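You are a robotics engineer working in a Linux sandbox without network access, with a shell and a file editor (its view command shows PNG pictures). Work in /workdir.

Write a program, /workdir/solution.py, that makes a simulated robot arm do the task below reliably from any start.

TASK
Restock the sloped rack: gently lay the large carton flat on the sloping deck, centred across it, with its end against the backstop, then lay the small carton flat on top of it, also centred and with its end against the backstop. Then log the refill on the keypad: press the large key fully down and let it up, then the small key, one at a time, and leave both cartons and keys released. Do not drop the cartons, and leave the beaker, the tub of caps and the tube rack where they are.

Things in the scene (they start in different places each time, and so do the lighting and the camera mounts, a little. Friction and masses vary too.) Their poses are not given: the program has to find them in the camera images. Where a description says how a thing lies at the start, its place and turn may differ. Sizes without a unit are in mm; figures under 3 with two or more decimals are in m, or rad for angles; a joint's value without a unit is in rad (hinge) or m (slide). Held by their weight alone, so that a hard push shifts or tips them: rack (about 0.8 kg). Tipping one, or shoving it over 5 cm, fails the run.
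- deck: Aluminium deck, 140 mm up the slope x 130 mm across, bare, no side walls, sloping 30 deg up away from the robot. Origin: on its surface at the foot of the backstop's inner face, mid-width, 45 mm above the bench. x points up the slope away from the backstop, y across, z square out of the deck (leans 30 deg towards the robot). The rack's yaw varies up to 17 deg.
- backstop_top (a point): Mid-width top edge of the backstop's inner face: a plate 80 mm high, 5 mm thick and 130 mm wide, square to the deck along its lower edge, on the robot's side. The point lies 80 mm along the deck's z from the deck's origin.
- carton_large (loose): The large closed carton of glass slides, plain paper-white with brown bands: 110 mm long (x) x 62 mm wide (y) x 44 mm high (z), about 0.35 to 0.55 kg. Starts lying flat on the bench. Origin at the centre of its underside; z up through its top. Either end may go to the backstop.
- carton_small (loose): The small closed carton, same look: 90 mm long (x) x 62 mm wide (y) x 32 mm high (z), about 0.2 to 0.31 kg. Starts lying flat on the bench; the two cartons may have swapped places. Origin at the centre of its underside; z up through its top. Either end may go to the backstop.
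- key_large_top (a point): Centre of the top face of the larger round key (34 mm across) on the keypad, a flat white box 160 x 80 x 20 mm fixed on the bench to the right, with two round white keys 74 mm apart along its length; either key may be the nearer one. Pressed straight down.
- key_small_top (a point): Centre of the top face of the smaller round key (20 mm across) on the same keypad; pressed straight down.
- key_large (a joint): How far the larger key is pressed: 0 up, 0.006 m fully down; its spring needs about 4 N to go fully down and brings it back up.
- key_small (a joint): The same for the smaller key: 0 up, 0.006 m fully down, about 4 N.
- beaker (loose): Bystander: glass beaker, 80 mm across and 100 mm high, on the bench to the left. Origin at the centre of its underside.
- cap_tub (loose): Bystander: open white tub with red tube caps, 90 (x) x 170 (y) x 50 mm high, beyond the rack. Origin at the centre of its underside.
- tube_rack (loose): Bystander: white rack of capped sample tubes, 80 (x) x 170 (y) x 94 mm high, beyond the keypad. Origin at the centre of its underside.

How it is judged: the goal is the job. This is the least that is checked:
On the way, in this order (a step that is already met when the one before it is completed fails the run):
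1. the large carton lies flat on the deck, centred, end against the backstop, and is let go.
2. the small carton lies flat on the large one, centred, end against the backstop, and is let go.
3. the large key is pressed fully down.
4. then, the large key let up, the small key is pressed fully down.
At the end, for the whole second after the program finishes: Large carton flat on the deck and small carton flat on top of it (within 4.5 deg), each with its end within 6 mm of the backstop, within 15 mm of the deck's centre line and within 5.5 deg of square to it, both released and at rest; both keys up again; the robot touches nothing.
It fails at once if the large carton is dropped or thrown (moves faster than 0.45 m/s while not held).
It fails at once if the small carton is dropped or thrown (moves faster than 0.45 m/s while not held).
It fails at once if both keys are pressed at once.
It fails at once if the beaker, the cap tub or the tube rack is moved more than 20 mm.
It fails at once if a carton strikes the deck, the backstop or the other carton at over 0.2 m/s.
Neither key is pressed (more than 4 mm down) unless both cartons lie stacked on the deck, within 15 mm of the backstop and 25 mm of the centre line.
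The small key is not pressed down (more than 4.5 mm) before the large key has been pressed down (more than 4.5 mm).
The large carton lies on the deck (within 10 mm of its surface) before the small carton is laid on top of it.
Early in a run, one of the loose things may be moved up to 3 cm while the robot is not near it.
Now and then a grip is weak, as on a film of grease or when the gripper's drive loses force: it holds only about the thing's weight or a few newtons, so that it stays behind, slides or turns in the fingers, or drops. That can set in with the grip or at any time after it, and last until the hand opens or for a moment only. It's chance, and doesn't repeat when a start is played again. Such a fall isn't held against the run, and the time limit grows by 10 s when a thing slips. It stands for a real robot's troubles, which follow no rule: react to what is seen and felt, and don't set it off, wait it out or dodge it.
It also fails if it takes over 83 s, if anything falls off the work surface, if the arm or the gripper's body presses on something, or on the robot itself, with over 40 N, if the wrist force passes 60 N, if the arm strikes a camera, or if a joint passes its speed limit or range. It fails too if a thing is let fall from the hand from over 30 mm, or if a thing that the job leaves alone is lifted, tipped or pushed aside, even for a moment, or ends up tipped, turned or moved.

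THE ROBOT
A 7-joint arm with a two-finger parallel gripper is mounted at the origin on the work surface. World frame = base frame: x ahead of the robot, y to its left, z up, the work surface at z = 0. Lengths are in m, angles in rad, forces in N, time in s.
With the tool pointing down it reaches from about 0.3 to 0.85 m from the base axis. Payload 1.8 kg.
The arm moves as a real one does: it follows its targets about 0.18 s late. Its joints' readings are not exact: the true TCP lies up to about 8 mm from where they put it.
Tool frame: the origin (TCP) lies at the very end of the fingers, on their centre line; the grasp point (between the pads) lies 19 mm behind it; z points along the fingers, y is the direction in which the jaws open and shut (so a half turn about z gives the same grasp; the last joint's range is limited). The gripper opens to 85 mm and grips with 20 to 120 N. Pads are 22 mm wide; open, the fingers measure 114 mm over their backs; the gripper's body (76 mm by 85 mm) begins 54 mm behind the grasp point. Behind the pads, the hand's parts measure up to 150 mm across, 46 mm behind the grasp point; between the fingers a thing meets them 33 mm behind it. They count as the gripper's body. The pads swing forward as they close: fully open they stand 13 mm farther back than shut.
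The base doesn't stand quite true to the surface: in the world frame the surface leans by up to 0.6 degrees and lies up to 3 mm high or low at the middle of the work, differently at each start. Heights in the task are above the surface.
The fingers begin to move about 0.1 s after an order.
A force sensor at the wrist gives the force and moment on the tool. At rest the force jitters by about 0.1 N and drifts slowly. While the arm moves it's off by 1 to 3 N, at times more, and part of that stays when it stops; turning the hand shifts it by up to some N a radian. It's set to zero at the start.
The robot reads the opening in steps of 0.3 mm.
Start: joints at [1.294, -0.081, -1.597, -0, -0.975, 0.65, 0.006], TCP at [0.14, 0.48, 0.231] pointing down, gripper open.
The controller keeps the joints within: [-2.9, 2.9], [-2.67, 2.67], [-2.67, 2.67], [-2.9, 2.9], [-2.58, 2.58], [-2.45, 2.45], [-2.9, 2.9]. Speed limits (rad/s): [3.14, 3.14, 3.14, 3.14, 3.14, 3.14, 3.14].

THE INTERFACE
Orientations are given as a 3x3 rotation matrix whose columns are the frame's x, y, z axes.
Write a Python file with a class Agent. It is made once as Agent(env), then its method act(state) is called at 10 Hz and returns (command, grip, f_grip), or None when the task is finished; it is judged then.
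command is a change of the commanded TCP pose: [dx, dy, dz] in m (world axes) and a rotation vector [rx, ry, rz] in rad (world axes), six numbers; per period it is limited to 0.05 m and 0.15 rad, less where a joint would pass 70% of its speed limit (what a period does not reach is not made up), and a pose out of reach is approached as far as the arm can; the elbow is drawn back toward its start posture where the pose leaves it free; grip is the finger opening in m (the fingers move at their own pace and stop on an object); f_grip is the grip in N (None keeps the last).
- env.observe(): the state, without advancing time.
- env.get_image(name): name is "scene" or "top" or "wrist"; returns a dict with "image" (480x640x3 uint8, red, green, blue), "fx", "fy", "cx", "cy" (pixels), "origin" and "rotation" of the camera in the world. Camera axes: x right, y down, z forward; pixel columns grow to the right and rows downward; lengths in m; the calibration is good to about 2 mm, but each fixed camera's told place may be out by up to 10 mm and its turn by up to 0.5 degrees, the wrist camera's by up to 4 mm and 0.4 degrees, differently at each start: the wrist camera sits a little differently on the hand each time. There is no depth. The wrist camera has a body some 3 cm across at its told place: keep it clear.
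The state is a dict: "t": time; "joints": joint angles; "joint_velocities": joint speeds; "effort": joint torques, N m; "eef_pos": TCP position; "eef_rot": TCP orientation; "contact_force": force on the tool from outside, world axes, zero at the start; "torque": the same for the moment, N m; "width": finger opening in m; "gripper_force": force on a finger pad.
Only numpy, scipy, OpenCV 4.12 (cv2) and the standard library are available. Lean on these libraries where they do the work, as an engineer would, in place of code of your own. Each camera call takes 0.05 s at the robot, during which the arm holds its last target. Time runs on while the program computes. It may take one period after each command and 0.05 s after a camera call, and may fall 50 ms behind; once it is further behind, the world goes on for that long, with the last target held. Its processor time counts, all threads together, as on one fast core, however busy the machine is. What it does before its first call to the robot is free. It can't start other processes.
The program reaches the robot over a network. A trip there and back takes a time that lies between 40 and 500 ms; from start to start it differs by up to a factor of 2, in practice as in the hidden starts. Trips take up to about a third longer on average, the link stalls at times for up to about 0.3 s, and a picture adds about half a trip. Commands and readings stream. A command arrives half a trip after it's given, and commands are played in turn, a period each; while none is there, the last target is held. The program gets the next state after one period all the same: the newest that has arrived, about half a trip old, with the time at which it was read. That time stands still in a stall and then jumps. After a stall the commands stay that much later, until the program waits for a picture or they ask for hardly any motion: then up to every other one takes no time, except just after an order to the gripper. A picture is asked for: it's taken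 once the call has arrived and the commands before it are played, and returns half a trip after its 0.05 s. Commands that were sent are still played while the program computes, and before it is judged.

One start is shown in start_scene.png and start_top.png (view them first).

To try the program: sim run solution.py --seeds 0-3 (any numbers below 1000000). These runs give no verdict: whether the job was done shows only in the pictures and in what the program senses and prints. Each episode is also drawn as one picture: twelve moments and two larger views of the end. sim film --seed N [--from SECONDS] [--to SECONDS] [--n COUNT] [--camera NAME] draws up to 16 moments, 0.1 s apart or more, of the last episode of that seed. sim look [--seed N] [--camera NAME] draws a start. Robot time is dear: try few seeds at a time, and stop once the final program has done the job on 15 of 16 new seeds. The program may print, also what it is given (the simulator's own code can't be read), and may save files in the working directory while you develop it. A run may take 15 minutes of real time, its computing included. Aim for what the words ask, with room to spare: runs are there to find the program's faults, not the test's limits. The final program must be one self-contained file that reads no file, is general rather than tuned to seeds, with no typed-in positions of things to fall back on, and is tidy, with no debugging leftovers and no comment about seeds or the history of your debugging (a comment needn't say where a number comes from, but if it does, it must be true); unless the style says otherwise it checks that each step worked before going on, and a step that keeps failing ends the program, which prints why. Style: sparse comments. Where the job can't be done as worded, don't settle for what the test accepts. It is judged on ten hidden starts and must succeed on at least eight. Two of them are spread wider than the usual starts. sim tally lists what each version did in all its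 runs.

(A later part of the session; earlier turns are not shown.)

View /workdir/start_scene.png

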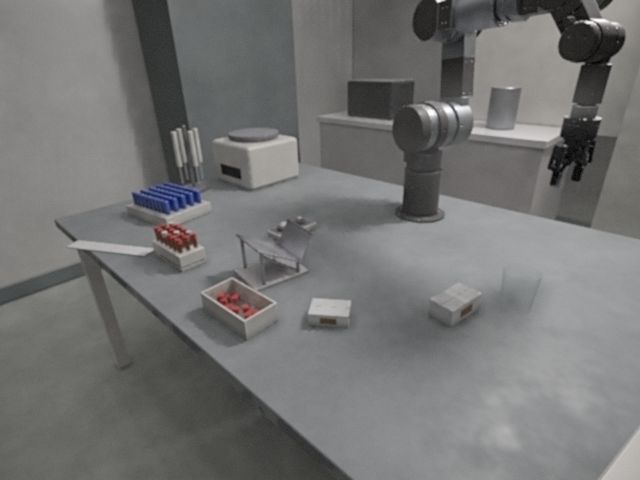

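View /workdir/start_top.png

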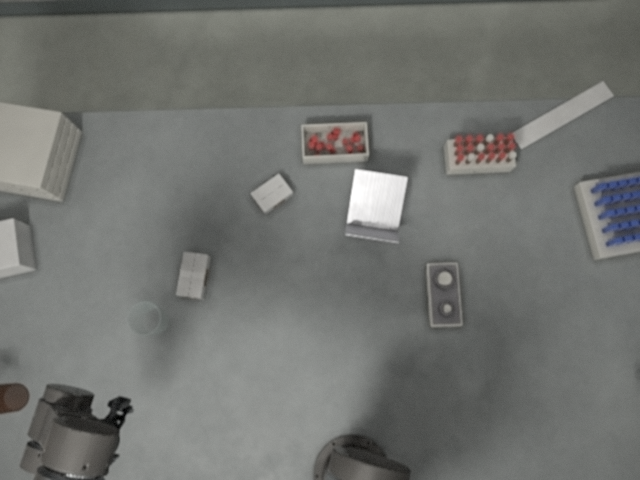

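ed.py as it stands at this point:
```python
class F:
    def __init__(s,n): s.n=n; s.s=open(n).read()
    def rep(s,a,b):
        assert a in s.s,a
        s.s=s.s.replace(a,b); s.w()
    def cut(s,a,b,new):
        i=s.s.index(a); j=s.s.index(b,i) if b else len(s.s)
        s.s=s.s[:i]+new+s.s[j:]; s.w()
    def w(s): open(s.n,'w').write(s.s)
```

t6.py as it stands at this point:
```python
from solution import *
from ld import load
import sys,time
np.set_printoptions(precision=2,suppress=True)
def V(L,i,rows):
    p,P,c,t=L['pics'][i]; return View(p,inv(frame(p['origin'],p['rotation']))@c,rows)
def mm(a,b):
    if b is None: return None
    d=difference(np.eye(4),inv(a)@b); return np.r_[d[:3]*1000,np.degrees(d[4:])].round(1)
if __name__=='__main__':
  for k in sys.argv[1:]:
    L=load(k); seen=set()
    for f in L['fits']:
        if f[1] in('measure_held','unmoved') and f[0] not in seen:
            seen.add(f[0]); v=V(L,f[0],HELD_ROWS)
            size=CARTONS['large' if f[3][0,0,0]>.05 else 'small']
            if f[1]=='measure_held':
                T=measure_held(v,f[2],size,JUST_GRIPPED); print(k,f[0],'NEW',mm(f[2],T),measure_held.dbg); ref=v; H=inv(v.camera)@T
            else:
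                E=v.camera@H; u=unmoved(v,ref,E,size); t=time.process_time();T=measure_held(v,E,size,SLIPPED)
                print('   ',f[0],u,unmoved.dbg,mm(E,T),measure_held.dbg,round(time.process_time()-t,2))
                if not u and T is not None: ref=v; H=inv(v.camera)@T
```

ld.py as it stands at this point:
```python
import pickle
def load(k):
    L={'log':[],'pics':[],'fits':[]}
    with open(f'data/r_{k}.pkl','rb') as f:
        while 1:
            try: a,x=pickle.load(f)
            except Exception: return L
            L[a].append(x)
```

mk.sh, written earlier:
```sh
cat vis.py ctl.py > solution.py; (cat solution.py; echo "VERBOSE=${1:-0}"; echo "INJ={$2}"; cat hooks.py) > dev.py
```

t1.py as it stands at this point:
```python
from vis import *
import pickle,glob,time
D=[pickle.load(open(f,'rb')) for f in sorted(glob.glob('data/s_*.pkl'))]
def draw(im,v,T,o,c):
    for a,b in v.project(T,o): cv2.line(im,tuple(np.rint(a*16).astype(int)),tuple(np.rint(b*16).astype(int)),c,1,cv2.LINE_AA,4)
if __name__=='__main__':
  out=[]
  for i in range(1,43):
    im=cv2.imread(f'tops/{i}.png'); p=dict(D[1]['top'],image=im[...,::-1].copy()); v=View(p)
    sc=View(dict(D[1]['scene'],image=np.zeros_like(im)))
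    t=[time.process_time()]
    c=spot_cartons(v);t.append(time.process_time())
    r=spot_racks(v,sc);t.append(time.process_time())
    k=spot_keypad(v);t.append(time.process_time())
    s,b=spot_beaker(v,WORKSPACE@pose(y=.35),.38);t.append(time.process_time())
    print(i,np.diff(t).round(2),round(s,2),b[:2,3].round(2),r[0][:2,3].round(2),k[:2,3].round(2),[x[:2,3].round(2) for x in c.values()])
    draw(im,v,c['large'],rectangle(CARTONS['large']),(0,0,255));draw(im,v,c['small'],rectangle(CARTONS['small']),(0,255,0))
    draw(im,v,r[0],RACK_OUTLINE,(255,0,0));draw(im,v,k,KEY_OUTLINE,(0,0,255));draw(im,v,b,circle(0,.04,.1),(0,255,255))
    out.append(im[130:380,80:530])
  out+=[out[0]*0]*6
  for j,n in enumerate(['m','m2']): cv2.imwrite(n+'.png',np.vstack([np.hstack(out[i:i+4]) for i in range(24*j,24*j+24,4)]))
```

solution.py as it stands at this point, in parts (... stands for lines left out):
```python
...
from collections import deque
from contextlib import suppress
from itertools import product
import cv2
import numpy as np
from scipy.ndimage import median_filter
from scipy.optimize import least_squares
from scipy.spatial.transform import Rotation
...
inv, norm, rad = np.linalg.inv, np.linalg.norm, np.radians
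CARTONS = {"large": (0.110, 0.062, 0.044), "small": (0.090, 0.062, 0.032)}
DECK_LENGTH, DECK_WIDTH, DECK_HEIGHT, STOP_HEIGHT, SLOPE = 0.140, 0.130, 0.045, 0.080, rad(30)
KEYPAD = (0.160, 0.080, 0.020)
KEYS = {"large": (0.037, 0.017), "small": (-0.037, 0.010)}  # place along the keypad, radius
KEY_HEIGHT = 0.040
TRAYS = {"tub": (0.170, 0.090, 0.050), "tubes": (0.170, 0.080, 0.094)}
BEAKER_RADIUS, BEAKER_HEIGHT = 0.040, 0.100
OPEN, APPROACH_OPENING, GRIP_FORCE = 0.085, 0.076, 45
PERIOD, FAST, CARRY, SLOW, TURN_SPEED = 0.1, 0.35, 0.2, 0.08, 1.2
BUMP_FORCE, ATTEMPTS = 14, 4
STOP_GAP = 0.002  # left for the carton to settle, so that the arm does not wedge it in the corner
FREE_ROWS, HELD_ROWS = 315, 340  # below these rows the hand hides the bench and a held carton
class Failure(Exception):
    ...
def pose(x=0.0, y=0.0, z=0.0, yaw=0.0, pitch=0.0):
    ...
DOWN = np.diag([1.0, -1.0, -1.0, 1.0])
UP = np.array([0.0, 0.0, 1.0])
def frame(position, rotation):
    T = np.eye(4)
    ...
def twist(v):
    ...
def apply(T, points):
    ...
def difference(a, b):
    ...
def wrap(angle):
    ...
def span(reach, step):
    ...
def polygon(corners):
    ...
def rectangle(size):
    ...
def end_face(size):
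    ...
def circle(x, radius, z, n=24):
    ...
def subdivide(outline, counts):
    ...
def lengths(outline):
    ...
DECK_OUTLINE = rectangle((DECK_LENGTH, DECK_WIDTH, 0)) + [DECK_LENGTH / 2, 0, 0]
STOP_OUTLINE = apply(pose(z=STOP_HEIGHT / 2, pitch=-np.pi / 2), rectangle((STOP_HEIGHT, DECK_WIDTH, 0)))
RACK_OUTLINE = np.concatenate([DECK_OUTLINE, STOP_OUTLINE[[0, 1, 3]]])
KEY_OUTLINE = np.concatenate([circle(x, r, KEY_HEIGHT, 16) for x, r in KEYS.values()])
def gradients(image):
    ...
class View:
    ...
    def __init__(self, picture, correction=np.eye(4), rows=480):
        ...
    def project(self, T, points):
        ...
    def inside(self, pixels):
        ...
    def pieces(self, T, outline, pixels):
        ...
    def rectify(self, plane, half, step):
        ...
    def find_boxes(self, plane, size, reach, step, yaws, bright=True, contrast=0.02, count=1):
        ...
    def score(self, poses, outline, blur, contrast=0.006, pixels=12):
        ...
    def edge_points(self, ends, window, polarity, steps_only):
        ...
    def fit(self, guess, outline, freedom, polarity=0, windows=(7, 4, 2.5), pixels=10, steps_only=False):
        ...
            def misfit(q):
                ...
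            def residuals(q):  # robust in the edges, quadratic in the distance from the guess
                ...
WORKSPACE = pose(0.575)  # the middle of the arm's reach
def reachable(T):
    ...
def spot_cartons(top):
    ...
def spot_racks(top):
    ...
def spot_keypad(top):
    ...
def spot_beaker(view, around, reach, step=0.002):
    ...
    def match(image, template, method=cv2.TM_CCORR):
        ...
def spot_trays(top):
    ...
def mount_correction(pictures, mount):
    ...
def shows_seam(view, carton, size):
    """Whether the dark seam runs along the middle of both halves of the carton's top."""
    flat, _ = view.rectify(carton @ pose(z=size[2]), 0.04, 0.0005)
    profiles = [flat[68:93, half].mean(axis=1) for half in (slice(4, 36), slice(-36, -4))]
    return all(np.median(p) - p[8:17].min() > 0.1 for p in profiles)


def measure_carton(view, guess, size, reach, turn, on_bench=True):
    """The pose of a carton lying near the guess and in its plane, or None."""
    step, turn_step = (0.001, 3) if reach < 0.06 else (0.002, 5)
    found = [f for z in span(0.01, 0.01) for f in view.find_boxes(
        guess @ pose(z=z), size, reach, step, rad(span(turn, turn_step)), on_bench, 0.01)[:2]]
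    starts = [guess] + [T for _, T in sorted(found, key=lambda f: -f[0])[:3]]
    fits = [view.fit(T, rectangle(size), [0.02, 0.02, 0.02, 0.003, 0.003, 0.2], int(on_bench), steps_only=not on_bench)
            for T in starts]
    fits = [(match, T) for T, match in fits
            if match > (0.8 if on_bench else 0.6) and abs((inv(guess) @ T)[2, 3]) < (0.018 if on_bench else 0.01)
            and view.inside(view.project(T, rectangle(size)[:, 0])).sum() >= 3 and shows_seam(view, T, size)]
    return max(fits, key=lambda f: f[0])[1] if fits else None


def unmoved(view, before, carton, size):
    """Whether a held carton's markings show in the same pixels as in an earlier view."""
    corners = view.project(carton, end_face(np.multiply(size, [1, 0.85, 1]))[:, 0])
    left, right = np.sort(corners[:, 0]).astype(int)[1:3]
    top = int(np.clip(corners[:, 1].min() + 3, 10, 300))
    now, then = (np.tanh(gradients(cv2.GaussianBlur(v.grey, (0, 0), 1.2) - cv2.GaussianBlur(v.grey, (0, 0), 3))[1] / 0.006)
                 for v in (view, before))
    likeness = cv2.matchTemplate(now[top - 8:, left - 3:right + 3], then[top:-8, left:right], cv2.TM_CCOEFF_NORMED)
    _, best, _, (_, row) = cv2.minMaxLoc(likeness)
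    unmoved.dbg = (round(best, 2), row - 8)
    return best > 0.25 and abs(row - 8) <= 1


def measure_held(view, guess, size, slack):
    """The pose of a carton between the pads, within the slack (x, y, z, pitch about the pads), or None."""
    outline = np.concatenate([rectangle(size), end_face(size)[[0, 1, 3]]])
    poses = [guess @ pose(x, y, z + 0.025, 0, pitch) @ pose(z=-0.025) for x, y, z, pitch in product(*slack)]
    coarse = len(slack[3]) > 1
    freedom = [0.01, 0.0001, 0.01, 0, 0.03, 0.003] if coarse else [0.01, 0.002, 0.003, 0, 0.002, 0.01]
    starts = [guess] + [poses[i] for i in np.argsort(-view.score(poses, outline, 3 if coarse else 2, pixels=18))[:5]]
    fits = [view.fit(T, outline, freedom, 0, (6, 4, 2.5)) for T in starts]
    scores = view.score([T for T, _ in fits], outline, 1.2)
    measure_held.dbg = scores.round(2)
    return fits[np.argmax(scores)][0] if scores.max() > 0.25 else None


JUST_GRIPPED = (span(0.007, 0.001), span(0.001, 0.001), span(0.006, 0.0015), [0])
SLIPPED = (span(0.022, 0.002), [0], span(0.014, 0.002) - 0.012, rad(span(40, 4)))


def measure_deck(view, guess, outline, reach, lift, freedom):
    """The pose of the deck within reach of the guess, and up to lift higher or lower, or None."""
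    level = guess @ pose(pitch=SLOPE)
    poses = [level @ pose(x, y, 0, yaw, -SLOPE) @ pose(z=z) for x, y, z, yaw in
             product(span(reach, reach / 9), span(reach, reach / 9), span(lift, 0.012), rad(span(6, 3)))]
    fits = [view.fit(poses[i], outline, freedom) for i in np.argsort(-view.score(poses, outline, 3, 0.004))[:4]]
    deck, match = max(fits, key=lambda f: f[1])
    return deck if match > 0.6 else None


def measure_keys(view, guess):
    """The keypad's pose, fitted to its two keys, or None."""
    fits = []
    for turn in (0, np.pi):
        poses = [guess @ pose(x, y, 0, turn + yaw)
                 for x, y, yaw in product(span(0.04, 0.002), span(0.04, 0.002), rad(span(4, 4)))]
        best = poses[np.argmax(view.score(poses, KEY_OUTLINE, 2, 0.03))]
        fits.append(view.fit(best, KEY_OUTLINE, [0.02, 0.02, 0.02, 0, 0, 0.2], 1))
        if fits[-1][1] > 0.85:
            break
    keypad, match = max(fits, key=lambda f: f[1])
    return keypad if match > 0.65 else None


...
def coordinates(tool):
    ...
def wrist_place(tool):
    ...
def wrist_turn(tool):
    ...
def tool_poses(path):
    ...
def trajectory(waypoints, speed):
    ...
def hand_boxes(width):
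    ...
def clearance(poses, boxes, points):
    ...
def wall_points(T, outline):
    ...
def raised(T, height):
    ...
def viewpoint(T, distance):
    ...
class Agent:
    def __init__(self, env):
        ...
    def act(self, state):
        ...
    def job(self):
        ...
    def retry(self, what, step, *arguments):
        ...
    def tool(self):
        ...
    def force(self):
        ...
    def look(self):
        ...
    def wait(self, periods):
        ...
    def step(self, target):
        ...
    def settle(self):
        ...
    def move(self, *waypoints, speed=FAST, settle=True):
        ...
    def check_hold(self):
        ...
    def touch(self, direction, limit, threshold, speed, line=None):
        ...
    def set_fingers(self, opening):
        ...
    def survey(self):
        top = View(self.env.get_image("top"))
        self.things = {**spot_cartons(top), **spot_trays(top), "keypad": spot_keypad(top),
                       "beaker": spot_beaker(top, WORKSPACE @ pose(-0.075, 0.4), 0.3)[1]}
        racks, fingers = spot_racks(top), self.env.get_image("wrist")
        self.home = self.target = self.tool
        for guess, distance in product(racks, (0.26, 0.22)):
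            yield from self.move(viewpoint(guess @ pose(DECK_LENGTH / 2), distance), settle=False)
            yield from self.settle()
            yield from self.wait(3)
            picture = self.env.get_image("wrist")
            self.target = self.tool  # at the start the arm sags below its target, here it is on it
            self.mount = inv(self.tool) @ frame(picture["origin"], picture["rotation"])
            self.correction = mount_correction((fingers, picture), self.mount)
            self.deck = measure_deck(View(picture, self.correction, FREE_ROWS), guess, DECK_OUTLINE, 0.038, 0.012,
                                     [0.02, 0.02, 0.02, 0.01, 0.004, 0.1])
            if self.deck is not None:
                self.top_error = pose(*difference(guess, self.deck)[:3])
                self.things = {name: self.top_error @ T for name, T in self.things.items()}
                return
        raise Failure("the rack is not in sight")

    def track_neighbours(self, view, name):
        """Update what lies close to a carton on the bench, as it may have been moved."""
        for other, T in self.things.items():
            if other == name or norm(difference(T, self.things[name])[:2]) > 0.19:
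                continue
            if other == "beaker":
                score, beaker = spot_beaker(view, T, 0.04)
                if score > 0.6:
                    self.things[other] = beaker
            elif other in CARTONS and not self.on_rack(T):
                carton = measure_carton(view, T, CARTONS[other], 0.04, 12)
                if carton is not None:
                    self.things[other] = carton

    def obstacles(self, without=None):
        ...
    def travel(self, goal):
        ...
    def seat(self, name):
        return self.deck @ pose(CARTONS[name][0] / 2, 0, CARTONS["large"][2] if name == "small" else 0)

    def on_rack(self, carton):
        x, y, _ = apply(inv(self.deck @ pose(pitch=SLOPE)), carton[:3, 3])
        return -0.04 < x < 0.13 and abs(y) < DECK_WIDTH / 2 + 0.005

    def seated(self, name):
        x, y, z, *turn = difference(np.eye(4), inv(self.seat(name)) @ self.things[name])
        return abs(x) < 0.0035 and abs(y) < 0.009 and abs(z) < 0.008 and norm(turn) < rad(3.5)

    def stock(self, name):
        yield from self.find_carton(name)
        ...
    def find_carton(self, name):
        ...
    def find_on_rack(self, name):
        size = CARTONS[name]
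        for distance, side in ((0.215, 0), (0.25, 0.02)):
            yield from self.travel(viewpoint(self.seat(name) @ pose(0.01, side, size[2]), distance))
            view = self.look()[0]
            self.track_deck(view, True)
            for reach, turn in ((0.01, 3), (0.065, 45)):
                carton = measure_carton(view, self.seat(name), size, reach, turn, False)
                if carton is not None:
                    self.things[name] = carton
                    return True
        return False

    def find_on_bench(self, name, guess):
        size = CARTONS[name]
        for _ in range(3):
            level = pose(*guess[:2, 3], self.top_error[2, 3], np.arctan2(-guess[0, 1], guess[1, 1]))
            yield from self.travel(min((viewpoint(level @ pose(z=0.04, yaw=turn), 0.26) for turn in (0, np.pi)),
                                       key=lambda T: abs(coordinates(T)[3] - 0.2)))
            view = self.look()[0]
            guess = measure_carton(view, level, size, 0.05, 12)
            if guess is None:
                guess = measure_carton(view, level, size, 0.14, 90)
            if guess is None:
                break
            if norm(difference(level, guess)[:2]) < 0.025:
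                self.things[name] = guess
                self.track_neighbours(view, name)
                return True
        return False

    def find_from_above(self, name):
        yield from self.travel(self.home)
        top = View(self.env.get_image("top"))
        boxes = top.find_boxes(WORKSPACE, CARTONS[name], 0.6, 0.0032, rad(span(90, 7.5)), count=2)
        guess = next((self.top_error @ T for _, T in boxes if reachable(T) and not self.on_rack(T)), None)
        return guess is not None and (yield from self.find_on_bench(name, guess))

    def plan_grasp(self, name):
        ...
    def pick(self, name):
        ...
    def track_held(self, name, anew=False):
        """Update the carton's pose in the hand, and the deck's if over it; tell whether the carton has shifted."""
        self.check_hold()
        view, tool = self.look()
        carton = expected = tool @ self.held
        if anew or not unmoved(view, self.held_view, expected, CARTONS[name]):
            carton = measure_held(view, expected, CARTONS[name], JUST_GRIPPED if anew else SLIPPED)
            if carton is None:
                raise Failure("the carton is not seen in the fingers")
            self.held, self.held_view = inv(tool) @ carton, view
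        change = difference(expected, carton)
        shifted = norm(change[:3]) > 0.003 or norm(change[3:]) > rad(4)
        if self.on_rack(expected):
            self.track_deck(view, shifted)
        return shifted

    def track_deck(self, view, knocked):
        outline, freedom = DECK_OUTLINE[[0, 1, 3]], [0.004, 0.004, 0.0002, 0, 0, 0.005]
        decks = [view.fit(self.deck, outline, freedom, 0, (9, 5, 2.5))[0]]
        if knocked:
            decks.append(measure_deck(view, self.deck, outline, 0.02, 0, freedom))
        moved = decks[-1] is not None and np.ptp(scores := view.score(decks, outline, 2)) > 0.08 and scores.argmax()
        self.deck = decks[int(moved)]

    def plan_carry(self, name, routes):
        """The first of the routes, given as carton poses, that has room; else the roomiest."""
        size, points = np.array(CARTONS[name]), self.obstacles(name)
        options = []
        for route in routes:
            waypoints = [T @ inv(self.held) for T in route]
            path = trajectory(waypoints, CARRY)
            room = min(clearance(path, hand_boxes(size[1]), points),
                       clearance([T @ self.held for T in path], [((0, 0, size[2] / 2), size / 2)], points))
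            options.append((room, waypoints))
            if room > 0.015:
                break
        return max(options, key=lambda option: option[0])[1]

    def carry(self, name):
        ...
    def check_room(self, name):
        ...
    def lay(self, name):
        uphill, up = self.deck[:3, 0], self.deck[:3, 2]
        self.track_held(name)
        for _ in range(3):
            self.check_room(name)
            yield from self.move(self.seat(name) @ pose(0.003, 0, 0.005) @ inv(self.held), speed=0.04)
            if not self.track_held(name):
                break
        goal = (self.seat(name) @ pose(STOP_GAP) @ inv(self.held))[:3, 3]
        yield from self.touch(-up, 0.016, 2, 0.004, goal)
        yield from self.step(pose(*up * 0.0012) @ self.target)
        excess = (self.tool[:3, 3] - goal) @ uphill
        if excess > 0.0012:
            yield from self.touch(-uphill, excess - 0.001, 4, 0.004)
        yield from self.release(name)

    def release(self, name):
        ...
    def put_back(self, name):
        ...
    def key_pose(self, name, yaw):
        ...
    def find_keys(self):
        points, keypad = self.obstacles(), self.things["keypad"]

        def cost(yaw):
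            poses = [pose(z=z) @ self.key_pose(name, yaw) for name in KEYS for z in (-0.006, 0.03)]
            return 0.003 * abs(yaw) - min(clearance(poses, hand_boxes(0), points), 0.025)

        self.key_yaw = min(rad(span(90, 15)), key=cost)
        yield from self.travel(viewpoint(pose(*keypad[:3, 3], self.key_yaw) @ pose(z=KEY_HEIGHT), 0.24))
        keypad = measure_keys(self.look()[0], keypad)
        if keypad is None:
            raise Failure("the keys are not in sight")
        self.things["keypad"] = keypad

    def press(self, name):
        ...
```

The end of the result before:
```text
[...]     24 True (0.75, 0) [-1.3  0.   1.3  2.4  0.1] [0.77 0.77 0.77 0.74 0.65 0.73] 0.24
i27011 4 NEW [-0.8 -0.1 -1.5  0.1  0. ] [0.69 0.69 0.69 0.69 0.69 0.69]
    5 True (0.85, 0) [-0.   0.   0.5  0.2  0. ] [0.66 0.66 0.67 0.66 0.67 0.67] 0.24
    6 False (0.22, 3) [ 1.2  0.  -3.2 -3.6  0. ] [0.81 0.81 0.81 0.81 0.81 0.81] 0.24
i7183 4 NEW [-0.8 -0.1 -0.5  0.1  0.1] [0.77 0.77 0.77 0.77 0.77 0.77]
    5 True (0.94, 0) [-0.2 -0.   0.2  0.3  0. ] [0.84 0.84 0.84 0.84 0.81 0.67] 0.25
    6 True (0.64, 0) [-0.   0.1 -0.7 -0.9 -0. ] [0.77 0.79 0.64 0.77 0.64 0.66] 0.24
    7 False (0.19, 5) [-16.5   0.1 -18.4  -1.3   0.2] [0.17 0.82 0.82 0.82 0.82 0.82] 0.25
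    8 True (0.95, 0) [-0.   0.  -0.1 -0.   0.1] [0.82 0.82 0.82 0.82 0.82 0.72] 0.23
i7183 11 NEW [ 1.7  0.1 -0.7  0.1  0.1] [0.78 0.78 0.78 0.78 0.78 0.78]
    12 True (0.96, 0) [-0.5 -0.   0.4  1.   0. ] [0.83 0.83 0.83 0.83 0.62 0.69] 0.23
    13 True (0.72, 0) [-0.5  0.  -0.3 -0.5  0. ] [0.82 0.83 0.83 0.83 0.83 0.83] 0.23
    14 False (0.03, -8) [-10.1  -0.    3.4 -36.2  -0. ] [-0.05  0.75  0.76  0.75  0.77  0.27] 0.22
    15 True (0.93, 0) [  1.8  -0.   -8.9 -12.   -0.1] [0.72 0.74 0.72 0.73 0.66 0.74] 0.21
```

```bash
cd /workdir; python3 - <<'E'
from ed import F
c=F('ctl.py')
c.rep("    unmoved.dbg = (round(best, 2), row - 8)\n","")
c.rep("best > 0.25 and","best > 0.3 and")
c.cut("    fits = [view.fit(T, outline, freedom, 0, (6","JUST_GRIPPED =",'''    fits = [view.fit(T, outline, freedom, 0, (6, 4, 2.5))[0] for T in starts]
    if coarse:  # a slipping carton does not climb into the hand
        fits = [guess] + [T for T in fits if apply(inv(guess) @ T, [0, 0, 0.025])[2] < 0.028]
    scores = view.score(fits, outline, 1.2)
    return fits[np.argmax(scores)] if scores.max() > 0.4 else None


''')
c.rep("self.touch(-uphill, excess","self.touch(0.28 * up - 0.96 * uphill, excess")
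c.cut("        decks = [view.fit(self.deck","    def plan_carry",'''        self.deck = view.fit(self.deck, outline, freedom, 0, (9, 5, 2.5))[0]
        if knocked:
            moved = measure_deck(view, self.deck, outline, 0.02, 0, freedom)
            if moved is not None and np.diff(view.score([self.deck, moved], outline, 2))[0] > 0.08:
                self.deck = moved

''')
c.rep("def track_deck(self, view, knocked):\n","def track_deck(self, view, knocked):\n        \"\"\"Refine the deck's pose; search farther if a carton may have knocked the rack.\"\"\"\n")
E
sh mk.sh; cat > t7.py <<'E'
from t6 import *
for k in sys.argv[1:]:
    L=load(k); seen=set(); A=Agent(None)
    for f in L['fits']:
        if (f[0],f[1]) in seen: continue
        seen.add((f[0],f[1])); v=V(L,f[0],FREE_ROWS)
        if f[1]=='measure_deck' and not hasattr(A,'deck'):
            A.deck=d0=measure_deck(v,f[2]@pose(.01,-.013),DECK_OUTLINE, 0.038, 0.012,[0.02, 0.02, 0.02, 0.01, 0.004, 0.1]); print(k,'deck',mm(f[4],d0))
        if f[1]=='track_deck':
            A.track_deck(v,True); r=''
            if any(g[0]==f[0] and g[1]=='measure_carton' for g in L['fits']):
                r=[mm(A.seat(n),measure_carton(v,A.seat(n),CARTONS[n],*a,False)) for n in CARTONS for a in((.01,3),(.065,45))]
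            print('  ',f[0],mm(d0,A.deck),r)
        if f[1]=='measure_keys': print('   keys',mm(f[4],measure_keys(v,f[2]@pose(.013,.011))))
        if f[1]=='measure_carton' and f[2][2,2]>.95: print('   bench',f[0],[mm(f[2],measure_carton(v,f[2],s,.05,12)) for s in CARTONS.values()])
E
python3 t7.py 2856 8898 i65803 i27011 i7183 | sed 's/array//g'; sed -i 's/spot_racks(v,sc)/spot_racks(v)/; s/pose(y=.35),.38/pose(-.075,.4),.3/' t1.py; python3 t1.py | cut -d']' -f3,4 | paste - - - -
```

```text
2856 deck [ 0.   0.  -0.1  0.  -0. ]
   bench 3 [([-11.8,  -8.3,  -3.9,   0. ,   4.6]), ([-1.8, -7.3,  7.8, -0. ,  4.2])]
   bench 6 [([-4.3,  1.3, -3.7, -0. ,  0.1]), None]
   10 [-0.6  0.5  0.1  0.  -0.2] 
   11 [-0.7  0.4  0.2  0.  -0.2] 
   12 [-0.3  0.1  0.2 -0.  -0.1] [([ 0.3,  0.1, -1.7, -0. ,  0.2]), ([ 0.4,  0.1, -2.2, -0. ,  0.2]), None, None]
   bench 13 [None, ([ 6.8,  2.9, -2.9,  0. , -1.1])]
   17 [-0.3 -0.1  0.2 -0.  -0.1] 
   18 [-0.4 -0.2  0.3 -0.  -0.1] 
   19 [ 0.8 -0.   0.3 -0.  -0.1] [None, None, ([ 1.2, -0.5, -1.8, -0. ,  0.1]), ([ 1.2, -0.5, -1.8, -0. ,  0.1])]
   keys [ 0.  -0.  -0.1  0.  -0. ]
8898 deck [-0.  -0.  -0.1 -0.1  0. ]
   bench 3 [([-14.1,  12.2,  -4. ,   0. ,  -1.7]), ([-24.1,  12.5,   7.7,  -0. ,  -1.7])]
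   7 [-0.  -1.4 -0.1 -0.   0. ] 
   8 [-0.2 -1.4 -0.3  0.   0. ] 
   9 [ 0.3 -0.2 -0.4  0.   0. ] [([ 0.8,  1.2, -1.9, -0. , -0.1]), ([ 0.8,  1.2, -2. , -0. , -0.1]), None, None]
   bench 10 [None, ([ 2.5, -2.1, -1.9, -0. , -2.3])]
   14 [ 0.5 -0.8 -0.5  0.   0. ] 
   15 [ 0.4 -0.8 -0.6  0.  -0. ] 
   16 [ 1.2 -0.3 -0.6  0.  -0.1] [None, None, ([ 1.1,  0.4, -2.6, -0. , -0.2]), ([ 1.1,  0.4, -2.6, -0. , -0.2])]
   keys [ 0.   0.  -0.3  0.   0. ]
i65803 deck [ 0.   0.4 -0.3 -0.  -0. ]
   bench 3 [([13. , 24.5,  0.2,  0. ,  4.5]), ([23. , 25.3, 12.1,  0. ,  4.5])]
   bench 4 [([-0.1,  0.1, -0. ,  0. , -0. ]), ([ 9.8,  0.1, 11.8,  0. ,  0. ])]
   bench 7 [([-9.4, 51.5, -1. , -0. , 14.5]), None]
   bench 8 [([-0.2, -0. , -0.9, -0. ,  0.1]), ([ 9.8, -0. , 11. ,  0. ,  0.1])]
   12 [-0.1 -0.8 -0.1  0.   0. ] 
   13 [-0.3 -0.7 -0.3 -0.  -0. ] 
   14 [ 0.2 -0.1 -0.3 -0.  -0.1] [([ 0.4, -1.9, -2.1,  0. ,  0. ]), ([ 0.4, -1.9, -2.1,  0. ,  0. ]), None, None]
   bench 15 [None, ([28. ,  8.4,  1.1, -0. , -2.4])]
   bench 16 [([-10.1,   0.1, -10.9,  -0. ,  -0. ]), ([ 0. ,  0.1,  1. , -0. , -0. ])]
   bench 19 [None, ([ 9.1,  2.5, -1.1, -0. , 10.9])]
   23 [-0.  -0.4 -0.3  0.  -0.1] 
   24 [-0.1 -0.4 -0.4  0.  -0.1] 
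   25 [ 0.6 -0.1 -0.4 -0.   0. ] [None, None, ([ 0.8, -2.9, -2.3, -0. , -0.2]), ([ 0.8, -2.9, -2.3, -0. , -0.2])]
   keys [ 0.  -0.  -0.2  0.   0. ]
i27011 deck [ 0.   0.  -0.1 -0.1  0. ]
   bench 3 [([ 20.9, -11.5,  -3.1,  -0. ,   2. ]), None]
   7 [-2.6 -7.   1.1  0.   3. ] [None, None, None, None]
   8 [-2.6 -6.8  1.1  0.   2.9] [None, None, None, None]
   9 [-2.5 -6.8  1.1  0.   3. ] [None, None, None, None]
i7183 deck [ 0.   0.1  0.2  0.  -0. ]
   bench 3 [([-1.7,  3.7,  0.9, -0. ,  2.1]), ([ 8.2,  4.1, 13.9,  0. ,  2.1])]
   7 [-1.3 -7.8  0.   0.   0.5] 
   8 [-1.8 -8.1  0.1  0.   0.5] 
   9 [-0.6 -8.7  0.1  0.   0.6] [([ 0.4,  4.4, -1.3,  0. ,  0.5]), ([ 0.4,  4.4, -1.3,  0. ,  0.5]), None, None]
   bench 10 [None, ([ -5.1, -20.4,   1.9,   0. ,   1.1])]
   14 [ -1.8 -25.9  -1.    0.    6.2] 
   15 [  4.  -35.9  -1.5   0.    6.5] 
   16 [  9.5 -53.8  -3.7   0.    9.3] [None, ([  2. , -47.2,  -5.3,  -0. ,  -2.4]), None, None]
   17 [  9.6 -53.4  -3.7   0.    9.2] [None, ([  1.9, -47.3,  -5.2,  -0. ,  -2.3]), None, None]
   bench 18 [None, None]
   bench 20 [None, None]
   21 [  9.5 -53.8  -3.7   0.    9.2] [None, ([  2. , -47. ,  -4.9,  -0. ,  -2.2]), None, None]
   22 [  9.5 -53.3  -3.7   0.    9.1] [None, ([  2. , -47.6,  -5.4,  -0. ,  -2.3]), None, None]
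   23 [ 10.8 -56.   -3.9   0.    9.1] [None, None, None, None]
   24 [ 11.9 -56.2  -3.9   0.    9.1] [None, None, None, None]
 [ 0.58 -0.08] [ 0.5  -0.36	 [ 0.58 -0.06] [ 0.45 -0.39	 [ 0.55 -0.07] [ 0.48 -0.24	 [0.51 0.03] [ 0.41 -0.15
 [ 0.48 -0.12] [ 0.62 -0.26	 [ 0.59 -0.01] [ 0.58 -0.18	 [ 0.55 -0.1 ] [ 0.45 -0.41	 [ 0.45 -0.  ] [ 0.45 -0.27
 [ 0.56 -0.04] [ 0.57 -0.3 	 [ 0.58 -0.13] [ 0.58 -0.3 	 [ 0.43 -0.14] [ 0.56 -0.34	 [0.59 0.08] [ 0.56 -0.24
 [0.65 0.09] [ 0.4  -0.25	 [0.61 0.02] [ 0.46 -0.29	 [ 0.57 -0.04] [ 0.57 -0.36	 [ 0.55 -0.04] [ 0.42 -0.37
 [ 0.48 -0.15] [ 0.44 -0.39	 [ 0.49 -0.05] [ 0.5  -0.23	 [0.51 0.04] [ 0.47 -0.27	 [ 0.48 -0.07] [ 0.44 -0.27
 [ 0.55 -0.04] [ 0.46 -0.19	 [0.55 0.02] [ 0.45 -0.24	 [ 0.49 -0.03] [ 0.57 -0.25	 [ 0.53 -0.12] [ 0.39 -0.33
 [0.56 0.02] [ 0.49 -0.22	 [ 0.62 -0.05] [ 0.54 -0.36	 [ 0.57 -0.  ] [ 0.6  -0.24	 [0.57 0.11] [ 0.51 -0.2 
 [ 0.49 -0.04] [ 0.37 -0.29	 [ 0.5 -0.1] [ 0.47 -0.34	 [0.65 0.01] [ 0.36 -0.31	 [ 0.61 -0.02] [ 0.5  -0.18
 [ 0.52 -0.01] [ 0.53 -0.36	 [ 0.5  -0.08] [ 0.44 -0.31	 [ 0.57 -0.06] [ 0.47 -0.42	 [ 0.47 -0.12] [ 0.48 -0.32
 [ 0.57 -0.14] [ 0.38 -0.21	 [ 0.63 -0.12] [ 0.43 -0.26	 [ 0.55 -0.05] [ 0.54 -0.2 	 [0.53 0.01] [ 0.39 -0.38
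 [0.47 0.08] [ 0.57 -0.28	 [0.56 0.03] [ 0.56 -0.27
```

```bash
cd /workdir; python3 - <<'E'
from ed import F
c=F('ctl.py')
c.rep("""            if guess is None:
                break
""","""            if guess is None or self.is_other(name, guess):
                break
""")
c.rep("""        guess = next((self.top_error @ T for _, T in boxes if reachable(T) and not self.on_rack(T)), None)
""","""        guesses = (self.top_error @ T for _, T in boxes)
        guess = next((T for T in guesses if reachable(T) and not self.on_rack(T) and not self.is_other(name, T)), None)
""")
c.rep("    def seated(self","""    def is_other(self, name, carton):
        return any(other != name and norm(T[:2, 3] - carton[:2, 3]) < 0.04 for other, T in self.things.items())

    def seated(self""")
E
sh mk.sh; sim run dev.py --seeds 100-105
```

```text
seed 100: ran (48.78 s, 0.81 s of it while the program computed)
  peaks (forces smoothed over 0.04 s; joint_speed as a share of its limit): {'wrist_N': 13.01, 'joint_speed': 0.44}
  printed:
    log 17630
    corr [ 0.7 -4.1 -1.2] top [ 3.3 17.1 -7.8]
    nb small [-18.4   8.6  -0.1]
    17.0 touch 5.3 spr 0.0 F 4.2; rel [ 1.9  0.3 -0.3  0.1 -0.  -0. ] j7 0.014
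    19.3 seat large [ 0.7 -0.2 -1.5  0.  -0.   0.1] deck [ 0.4 -0.7 -0.1 -0.   0.   0.2]
    33.5 touch 5.9 spr 0.2 F 4.0; rel [ 2.6 -0.5 -0.6  0.  -0.1  0. ] j7 0.014
    35.8 seat small [ 1.1 -0.3 -1.3 -0.   0.   0.2] deck [ 1.2 -1.  -0.2  0.   0.   0.5]
    42.0 touch 16.8 spr 5.9 F 7.2; 46.4 touch 15.9 spr 5.9 F 7.3; Restocked and logged.
seed 101: ran (51.44 s, 0.74 s of it while the program computed)
  peaks (forces smoothed over 0.04 s; joint_speed as a share of its limit): {'wrist_N': 12.44, 'joint_speed': 0.37}
  printed:
    log 98135
    corr [-0.  -3.4  0.3] top [ 6.2  3.  -6.2]
    19.1 touch 5.8 spr 0.3 F 4.1; rel [ 1.2 -0.5 -0.9 -0.1 -0.  -0.1] j7 0.014
    21.4 seat large [ 0.1  0.1 -1.8 -0.  -0.   0.1] deck [ 0.9 -0.1 -0.1 -0.   0.   0.2]
    37.2 touch 6.6 spr 0.0 F 4.7; rel [ 1.3 -0.8 -1.2 -0.  -0.  -0.1] j7 0.004
    39.5 seat small [-0.2 -0.4 -2.5  0.  -0.  -0.2] deck [ 1.8 -0.1 -0.4 -0.   0.   0.4]
    44.8 touch 15.2 spr 6.0 F 7.2; 49.1 touch 14.8 spr 8.8 F 9.9; Restocked and logged.
seed 102: ran (49.38 s, 0.81 s of it while the program computed)
  peaks (forces smoothed over 0.04 s; joint_speed as a share of its limit): {'wrist_N': 15.93, 'joint_speed': 0.48}
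  printed:
    log 44398
    corr [ 0.8  1.  -3.5] top [-5.4 -5.  -8.7]
    nb small [-5.4  0.9  2.8]
    18.2 touch 5.2 spr 0.0 F 2.7; rel [ 1.7  0.2  0.1  0.   0.  -0. ] j7 0.007
    20.5 seat large [ 0.3 -0.9 -1.4  0.   0.   0. ] deck [ 0.1 -0.  -0.   0.   0.  -0. ]
    34.3 touch 5.5 spr 0.0 F 3.4; rel [ 1.9 -0.  -0.3  0.   0.  -0. ] j7 0.012
    36.6 seat small [ 1.  -0.8 -1.4  0.   0.  -0.1] deck [ 0.3  0.1 -0.   0.  -0.  -0.1]
    42.6 touch 14.7 spr 5.7 F 9.5; 47.0 touch 15.6 spr 5.8 F 9.6; Restocked and logged.
seed 103: ran (52.0 s, 0.76 s of it while the program computed)
  peaks (forces smoothed over 0.04 s; joint_speed as a share of its limit): {'wrist_N': 16.71, 'joint_speed': 0.68}
  printed:
    log 65429
    corr [-1.5 -3.  -1.4] top [  4.4 -20.7  -6.8]
    18.8 touch 7.6 spr 0.0 F 2.4; rel [ 1.4  0.6 -1.9 -0.   0.  -0.2] j7 1.499
    21.4 seat large [ 0.1 -0.3 -3.4 -0.  -0.  -0.1] deck [-0.7 -0.1 -0.4 -0.  -0.   0.1]
    37.0 touch 6.2 spr 0.0 F 2.1; rel [ 1.5  0.5 -1.3  0.1  0.1 -0. ] j7 0.010
    39.3 seat small [-0.   0.8 -2.7 -0.  -0.  -0.2] deck [-0.   0.1 -0.3  0.  -0.   0. ]
    45.1 touch 15.4 spr 10.4 F 7.7; 49.6 touch 15.5 spr 5.9 F 8.7; Restocked and logged.
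seed 104: ran (48.84 s, 0.75 s of it while the program computed)
  peaks (forces smoothed over 0.04 s; joint_speed as a share of its limit): {'wrist_N': 15.07, 'joint_speed': 0.42}
  printed:
    log 70209
    corr [ 1.4 -3.6 -0.5] top [  5.3 -26.   -6.7]
    17.3 touch 6.1 spr 0.0 F 4.1; rel [ 2.1  0.3 -1.   0.1 -0.1  0. ] j7 0.011
    19.6 seat large [ 0.6 -0.2 -1.8 -0.   0.  -0.1] deck [ 0.9 -0.2 -0.5  0.  -0.  -0.2]
    33.8 touch 5.6 spr 0.2 F 4.1; rel [ 2.2  0.5 -0.6  0.1 -0.   0. ] j7 0.006
    36.1 seat small [ 1.2  0.2 -1.8  0.   0.  -0.1] deck [ 1.7 -0.8 -0.8  0.  -0.  -0.2]
    41.8 touch 15.2 spr 6.0 F 11.1; 46.4 touch 15.8 spr 5.9 F 9.1; Restocked and logged.
seed 105: ran (48.59 s, 0.63 s of it while the program computed)
  peaks (forces smoothed over 0.04 s; joint_speed as a share of its limit): {'wrist_N': 16.34, 'joint_speed': 0.44}
  printed:
    log 65663
    corr [-3.2 -0.8  0.1] top [ -5.3 -13.   -4.9]
    8.3  held [-1.6 -0.2 -2.7 -0.   0.1  0.2] F [ 1.4 -1.3  3.7] 51 0.0615
    16.0 touch 4.1 spr 0.0 F 5.3; rel [ 2.6  0.3  0.8 -0.  -0.1  0.1] j7 0.006
    18.4 seat large [0.2 1.9 0.9 0.  0.  0.1] deck [ 0.6  0.6  0.2 -0.  -0.  -0. ]
    33.4 touch 4.9 spr 0.0 F 2.9; rel [ 2.4  0.1  0.8  0.  -0.  -0.1] j7 0.011
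    35.8 seat small [ 0.7  0.3  0.3 -0.   0.   0. ] deck [ 1.1  0.9  0.3 -0.  -0.  -0.1]
    41.7 touch 16.0 spr 5.9 F 9.3; 46.0 touch 16.9 spr 5.9 F 8.6; Restocked and logged.
seed 100 drawn, picture: /workdir/pics/film_23_100.png
seed 101 drawn, picture: /workdir/pics/film_23_101.png
seed 102 drawn, picture: /workdir/pics/film_23_102.png
seed 103 drawn, picture: /workdir/pics/film_23_103.png
seed 104 drawn, picture: /workdir/pics/film_23_104.png
seed 105 drawn, picture: /workdir/pics/film_23_105.png
6 run
```

```bash
cd /workdir; python3 - <<'E'
from ld import load
import numpy as np
np.set_printoptions(precision=3,suppress=True,linewidth=220)
for k,a,b in(('65429',17.6,19.7),('70209',16.9,17.9)):
  for st,r,T,n in load(k)['log']:
    if a<st['t']<b: print('%.2f'%st['t'],(st['eef_pos']*1000).round(1),st['contact_force'].round(1),st['torque'],'q7 %.4f'%st['joints'][6],st['joint_velocities'][3:],st['effort'][5:],'%.1f %.1f'%(st['width']*1000,st['gripper_force']),n.split('/')[-2])
E
sim film --seed 103 --from 18.3 --to 19.8 --n 16 --camera wrist
```

```text
17.63 [ 635.1 -159.3   73.1] [-0.9 -0.8 -4.6] [-0.196  0.829 -0.049] q7 -0.9246 [ 0.003 -0.    -0.007 -0.003] [-2.158 -0.349] 61.5 49.9 touch
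17.73 [ 635.1 -159.3   72.7] [-0.7 -0.5 -4.5] [-0.201  0.811 -0.028] q7 -0.9249 [ 0.007  0.003 -0.009 -0.002] [-2.15 -0.38] 61.5 49.9 touch
17.82 [ 635.1 -159.3   72.2] [-0.8 -0.6 -4.6] [-0.198  0.818 -0.044] q7 -0.9252 [ 0.002  0.    -0.009 -0.005] [-2.174 -0.351] 61.5 49.9 touch
17.93 [ 635.1 -159.3   71.7] [-1.  -0.4 -4.6] [-0.187  0.808 -0.038] q7 -0.9255 [ 0.008  0.001 -0.005 -0.002] [-2.164 -0.377] 61.5 49.9 touch
18.02 [ 635.1 -159.3   71.2] [-0.7 -0.6 -4.6] [-0.184  0.797 -0.036] q7 -0.9257 [ 0.002  0.002 -0.008  0.   ] [-2.165 -0.347] 61.5 49.9 touch
18.12 [ 635.1 -159.3   70.7] [-0.9 -0.6 -4.8] [-0.197  0.808 -0.033] q7 -0.9258 [ 0.004  0.002 -0.006 -0.   ] [-2.145 -0.36 ] 61.5 49.9 touch
18.15 [ 635.1 -159.3   70.6] [-0.7 -0.6 -4.8] [-0.178  0.826 -0.035] q7 -0.9259 [ 0.002  0.002 -0.007 -0.001] [-2.174 -0.339] 61.5 49.9 touch
18.15 [ 635.1 -159.3   70.6] [-0.7 -0.6 -4.8] [-0.178  0.826 -0.035] q7 -0.9259 [ 0.002  0.002 -0.007 -0.001] [-2.174 -0.339] 61.5 49.9 touch
18.43 [ 635.  -159.4   69.1] [-0.8 -0.8 -4.9] [-0.183  0.814 -0.047] q7 -0.9259 [-0.001 -0.002  0.    -0.   ] [-2.188 -0.349] 61.5 49.9 touch
18.52 [ 635.1 -159.5   69. ] [-0.5 -1.  -4.5] [-0.198  0.809 -0.055] q7 -0.9259 [-0.001  0.002 -0.003  0.   ] [-2.143 -0.364] 61.5 49.9 touch
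18.62 [ 635.2 -159.3   68.8] [-0.9 -1.1 -4.5] [-0.219  0.799 -0.061] q7 -0.9259 [-0.001 -0.001  0.001 -0.001] [-2.104 -0.344] 61.5 49.9 touch
18.73 [ 635.1 -158.5   68.1] [-0.9 -0.7 -4.4] [-0.186  0.814 -0.037] q7 -0.9260 [ 0.001  0.001 -0.003 -0.   ] [-2.177 -0.313] 61.5 49.9 touch
18.82 [ 635.4 -158.3   67.8] [-2.8 -3.3 -3.4] [-0.555  1.563 -0.17 ] q7 -0.9258 [-0.064  0.033  0.112  0.16 ] [-2.223 -0.216] 61.5 50.7 lay
18.93 [ 636.3 -158.2   68.1] [-4.1  0.  -3.6] [-0.228  0.609 -0.154] q7 -0.9255 [-0.054 -0.026 -0.027 -0.711] [-2.197 -0.073] 61.2 56.9 set_fingers
19.02 [ 637.3 -157.8   68.4] [-1.9  2.9 -0.5] [0.22  0.173 0.16 ] q7 -0.9261 [ 0.039 -0.011 -0.076  1.17 ] [-2.082  0.117] 61.2 58.8 set_fingers
19.12 [ 638.1 -157.6   68.5] [2.  1.1 0.9] [-0.208  0.883  0.117] q7 -0.9266 [ 0.042  0.081 -0.001  1.499] [-2.059  0.07 ] 61.2 63.4 set_fingers
19.23 [ 639.  -158.5   69.4] [ 2.7 -1.  -5.5] [0.09  0.417 0.142] q7 -0.9256 [-0.004  0.035  0.188  1.103] [-1.621  0.115] 61.2 65.5 set_fingers
19.32 [ 639.7 -158.9   70.3] [-0.9 -0.4  0.5] [-0.112  0.385 -0.052] q7 -0.9251 [ 0.008  0.003 -0.007 -0.001] [-1.349  0.219] 74.1 0.0 set_fingers
19.43 [ 639.5 -158.7   70.1] [-1.4 -0.7 -0.1] [-0.097  0.418 -0.042] q7 -0.9251 [ 0.    -0.006  0.008 -0.002] [-1.092  0.343] 84.9 0.0 set_fingers
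19.52 [ 639.7 -158.8   70.3] [-0.9 -0.9  0.1] [-0.096  0.401 -0.045] q7 -0.9248 [-0.001  0.003 -0.003 -0.001] [-0.889  0.359] 84.9 0.0 move
19.63 [ 639.5 -158.7   70.1] [-0.9 -0.7 -0.2] [-0.092  0.424 -0.044] q7 -0.9246 [-0.    -0.    -0.001 -0.   ] [-0.692  0.358] 84.9 0.0 move
16.91 [605.5 -53.2  69.8] [-0.9 -0.7 -4.3] [0.193 0.837 0.001] q7 0.3467 [-0.001  0.01   0.003  0.001] [-2.104  0.328] 61.5 50.0 touch
17.01 [605.6 -53.1  69.4] [-0.5 -0.6 -4.6] [ 0.184  0.838 -0.001] q7 0.3467 [-0.004  0.01  -0.002 -0.001] [-2.113  0.267] 61.5 50.0 touch
17.11 [605.7 -53.1  69. ] [-0.5 -0.6 -4.8] [0.181 0.831 0.01 ] q7 0.3467 [-0.002  0.008 -0.     0.004] [-2.126  0.179] 61.5 50.0 touch
17.21 [605.8 -53.   68.5] [-0.8 -0.3 -4.6] [0.215 0.833 0.021] q7 0.3467 [-0.001  0.009 -0.001  0.003] [-2.135  0.024] 61.5 50.0 touch
17.31 [605.9 -53.4  68.3] [-3.   0.8 -1.5] [0.525 1.005 0.144] q7 0.3468 [0.002 0.006 0.    0.005] [-2.165 -0.153] 61.5 50.4 lay
17.41 [606.5 -53.8  68.3] [-2.5  1.3 -0.5] [0.543 0.89  0.136] q7 0.3471 [ 0.003  0.014 -0.002  0.004] [-2.218 -0.43 ] 61.5 50.5 set_fingers
17.51 [606.7 -54.2  68.3] [-2.1  1.4 -0.5] [0.57  0.848 0.149] q7 0.3463 [ 0.002 -0.007  0.009 -0.011] [-2.033 -0.429] 61.5 50.6 set_fingers
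17.61 [607.4 -54.7  68.7] [-0.4 -0.2  0.1] [ 0.085  0.347 -0.   ] q7 0.3451 [-0.017 -0.002  0.018 -0.001] [-1.676 -0.377] 67.2 0.0 set_fingers
17.71 [607.8 -54.8  69.3] [-0.6 -0.2 -0.1] [0.091 0.383 0.003] q7 0.3449 [-0.    -0.002  0.003 -0.003] [-1.156 -0.35 ] 80.7 0.0 set_fingers
17.81 [607.4 -54.9  68.8] [-0.8 -0.5 -0.6] [0.098 0.393 0.004] q7 0.3448 [-0.003  0.006 -0.001  0.001] [-0.657 -0.382] 84.9 0.0 set_fingers
picture: /workdir/pics/part_1_103.png
```

```bash
cd /workdir; cat > exp.py <<'E'

_B=Agent
class Agent(_B):
    def lay(s,name):
        global GRIP_FORCE
        up=s.deck[:3,2]; s.track_held(name)
        for g,pitch,roll,gap in CASES:
            GRIP_FORCE=g
            base=s.seat(name)@pose(gap/1000,0,.055*abs(rad(pitch))+.031*abs(rad(roll)))@twist(np.r_[0,0,0,rad(roll),rad(pitch),0])@inv(s.held)
            yield from s.move(pose(*up*.003)@base,speed=.04)
            tr=yield from _A.touch(s,-up,.012,2,.004,base[:3,3])
            i=len(_L['log'])
            yield from s.step(pose(*up*.0012)@s.target)
            yield from s.wait(4)
            X=[x[0] for x in _L['log'][i:]]
            print(g,pitch,roll,gap,'tr %.1f'%(tr[0][-1]*1000),'v7',[round(abs(float(x['joint_velocities'][6])),2) for x in X],'g',[round(x['gripper_force']) for x in X],'Fz',[round(x['contact_force'][2]) for x in X])
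        s.steps2=1
        yield None
    def act(s,st):
        r=_B.act(s,st)
        return None if r is None or r[0] is None else r
E
(cat dev.py; echo "CASES=[(45,0,0,2),(45,0,0,2),(45,0,0,8),(45,0,0,8),(20,0,0,2),(20,0,0,2),(20,0,0,2),(45,1.5,0,3),(45,1.5,0,3),(45,-1.5,0,3),(45,-1.5,0,3),(45,0,1.5,2),(45,0,-1.5,2),(45,0,0,2),(45,0,0,1),(100,0,0,2),(100,0,0,2)]"; cat exp.py) > dev2.py; sim run dev2.py --seeds 103,1
```

```text
seed 103: ran (61.4 s, 0.47 s of it while the program computed)
  peaks (forces smoothed over 0.04 s; joint_speed as a share of its limit): {'wrist_N': 10.84, 'joint_speed': 0.86}
  printed:
    log 65429
    corr [-1.5 -3.  -1.3] top [  4.6 -20.7  -7. ]
    45 0 0 2 tr 5.9 v7 [0.1, 0.87, 0.11, 0.27, 1.71] g [54, 64, 54, 61, 59] Fz [-2, -1, -2, 0, 4]
    45 0 0 2 tr 2.8 v7 [0.0, 0.0, 0.01, 0.0, 0.01] g [65, 65, 65, 65, 65] Fz [1, 3, 5, 5, 5]
    45 0 0 8 tr 2.3 v7 [0.0, 0.0, 0.0, 0.0, 0.0] g [65, 65, 65, 65, 65] Fz [-3, -2, -1, -2, -2]
    45 0 0 8 tr 4.9 v7 [0.01, 0.01, 0.0, 0.01, 0.0] g [65, 65, 65, 65, 65] Fz [-3, -2, 0, 0, 0]
    20 0 0 2 tr 3.6 v7 [0.01, 0.0, 0.0, 0.0, 0.0] g [65, 65, 65, 65, 65] Fz [0, 1, 3, 2, 2]
    20 0 0 2 tr 1.9 v7 [0.0, 0.0, 0.0, 0.0, 0.0] g [65, 65, 65, 65, 65] Fz [-3, -2, -2, -2, -2]
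    20 0 0 2 tr 3.6 v7 [0.01, 0.01, 0.01, 0.0, 0.0] g [65, 65, 65, 65, 65] Fz [-2, -1, 0, 0, 0]
    45 1.5 0 3 tr 3.1 v7 [0.0, 0.0, 0.01, 0.0, 0.0] g [65, 65, 65, 65, 65] Fz [-3, -3, -3, -3, -3]
    45 1.5 0 3 tr 4.4 v7 [0.0, 0.0, 0.0, 0.01, 0.0] g [65, 65, 65, 65, 65] Fz [-2, -1, 1, -1, -1]
    45 -1.5 0 3 tr 4.4 v7 [0.0, 0.01, 0.0, 0.01, 0.0] g [65, 65, 65, 65, 65] Fz [-3, -3, -4, -4, -4]
    45 -1.5 0 3 tr 4.6 v7 [0.01, 0.01, 0.0, 0.01, 0.01] g [65, 65, 65, 65, 65] Fz [-2, 1, 1, 0, -1]
    45 0 1.5 2 tr 2.3 v7 [0.0, 0.0, 0.01, 0.0, 0.0] g [64, 65, 65, 65, 65] Fz [-2, 1, 0, -1, -2]
    45 0 -1.5 2 tr 4.2 v7 [0.52, 1.1, 0.08, 0.04, 1.62] g [58, 59, 59, 74, 66] Fz [0, 0, -1, -2, -6]
    45 0 0 2 tr 4.0 v7 [0.01, 1.67, 0.57, 0.91, 0.43] g [62, 63, 67, 68, 63] Fz [-3, -3, -1, -7, -6]
    45 0 0 1 tr 2.3 v7 [0.0, 0.55, 0.18, 0.03, 0.03] g [63, 64, 62, 72, 72] Fz [-1, 2, 1, 4, 5]
    100 0 0 2 tr 1.7 v7 [0.35, 0.24, 0.23, 0.23, 0.24] g [118, 118, 118, 118, 118] Fz [-3, -2, -1, -2, -2]
    100 0 0 2 tr 2.2 v7 [0.01, 0.0, 0.0, 0.0, 0.0] g [118, 118, 119, 119, 119] Fz [-1, 1, 3, 2, 1]
seed 1: stopped at 53.15 s: joint 7 passed its speed limit (53.15 s, 0.47 s of it while the program computed)
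  peaks (forces smoothed over 0.04 s; joint_speed as a share of its limit): {'wrist_N': 6.98, 'joint_speed': 1.31}
  printed:
    log 8898
    corr [ 2.9 -3.2 -0.4] top [ 12.  -17.5  -6.1]
    45 0 0 2 tr 3.0 v7 [0.0, 0.95, 0.32, 0.0, 0.0] g [50, 59, 54, 56, 56] Fz [-4, -3, -5, -5, -5]
    45 0 0 2 tr 3.0 v7 [0.01, 0.0, 0.0, 0.0, 0.01] g [56, 56, 56, 56, 56] Fz [-4, -3, -4, -4, -4]
    45 0 0 8 tr 4.3 v7 [0.01, 0.0, 0.0, 0.0, 0.0] g [56, 56, 56, 56, 56] Fz [-4, -4, -4, -4, -4]
    45 0 0 8 tr 5.0 v7 [0.02, 0.0, 0.0, 0.01, 0.0] g [56, 56, 56, 56, 56] Fz [-3, -3, -5, -6, -6]
    20 0 0 2 tr 3.6 v7 [0.0, 0.0, 0.01, 0.0, 0.02] g [57, 57, 57, 57, 57] Fz [-2, 0, 0, -1, -1]
    20 0 0 2 tr 2.8 v7 [0.01, 0.01, 0.0, 0.0, 0.0] g [56, 56, 56, 56, 56] Fz [-4, -3, -4, -3, -3]
    20 0 0 2 tr 4.2 v7 [0.0, 0.0, 0.0, 0.01, 0.0] g [56, 57, 57, 57, 57] Fz [-2, -1, -1, -1, -1]
    45 1.5 0 3 tr 4.2 v7 [0.0, 0.0, 0.0, 0.0, 0.0] g [56, 56, 56, 56, 56] Fz [-3, -3, -3, -3, -3]
    45 1.5 0 3 tr 4.0 v7 [0.01, 0.01, 0.0, 0.0, 0.0] g [56, 57, 57, 57, 56] Fz [-2, -1, -2, -3, -4]
    45 -1.5 0 3 tr 5.3 v7 [0.01, 0.0, 0.0, 0.0, 0.0] g [57, 57, 57, 57, 57] Fz [0, 4, 5, 5, 5]
    45 -1.5 0 3 tr 3.7 v7 [0.0, 0.0, 0.0, 0.0, 0.0] g [56, 57, 57, 57, 57] Fz [-1, 2, 2, 2, 0]
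    45 0 1.5 2 tr 4.5 v7 [0.01, 0.01, 0.01, 0.0, 0.0] g [56, 56, 56, 56, 56] Fz [-4, -4, -4, -4, -5]
    45 0 -1.5 2 tr 4.7 v7 [0.0, 0.01, 0.0, 0.0, 0.0] g [56, 57, 57, 57, 57] Fz [-1, 2, 0, 0, 0]
    45 0 0 2 tr 4.2 v7 [0.01, 0.0, 0.01, 0.0, 0.01] g [56, 56, 56, 56, 56] Fz [-3, -2, -3, -2, -3]
    45 0 0 1 tr 3.0 v7 [0.01, 0.0, 0.0, 0.0, 0.0] g [57, 57, 57, 57, 57] Fz [1, 3, 3, 3, 3]
seed 1 drawn, picture: /workdir/pics/film_25_1.png
seed 103 drawn, picture: /workdir/pics/film_25_103.png
2 run
```

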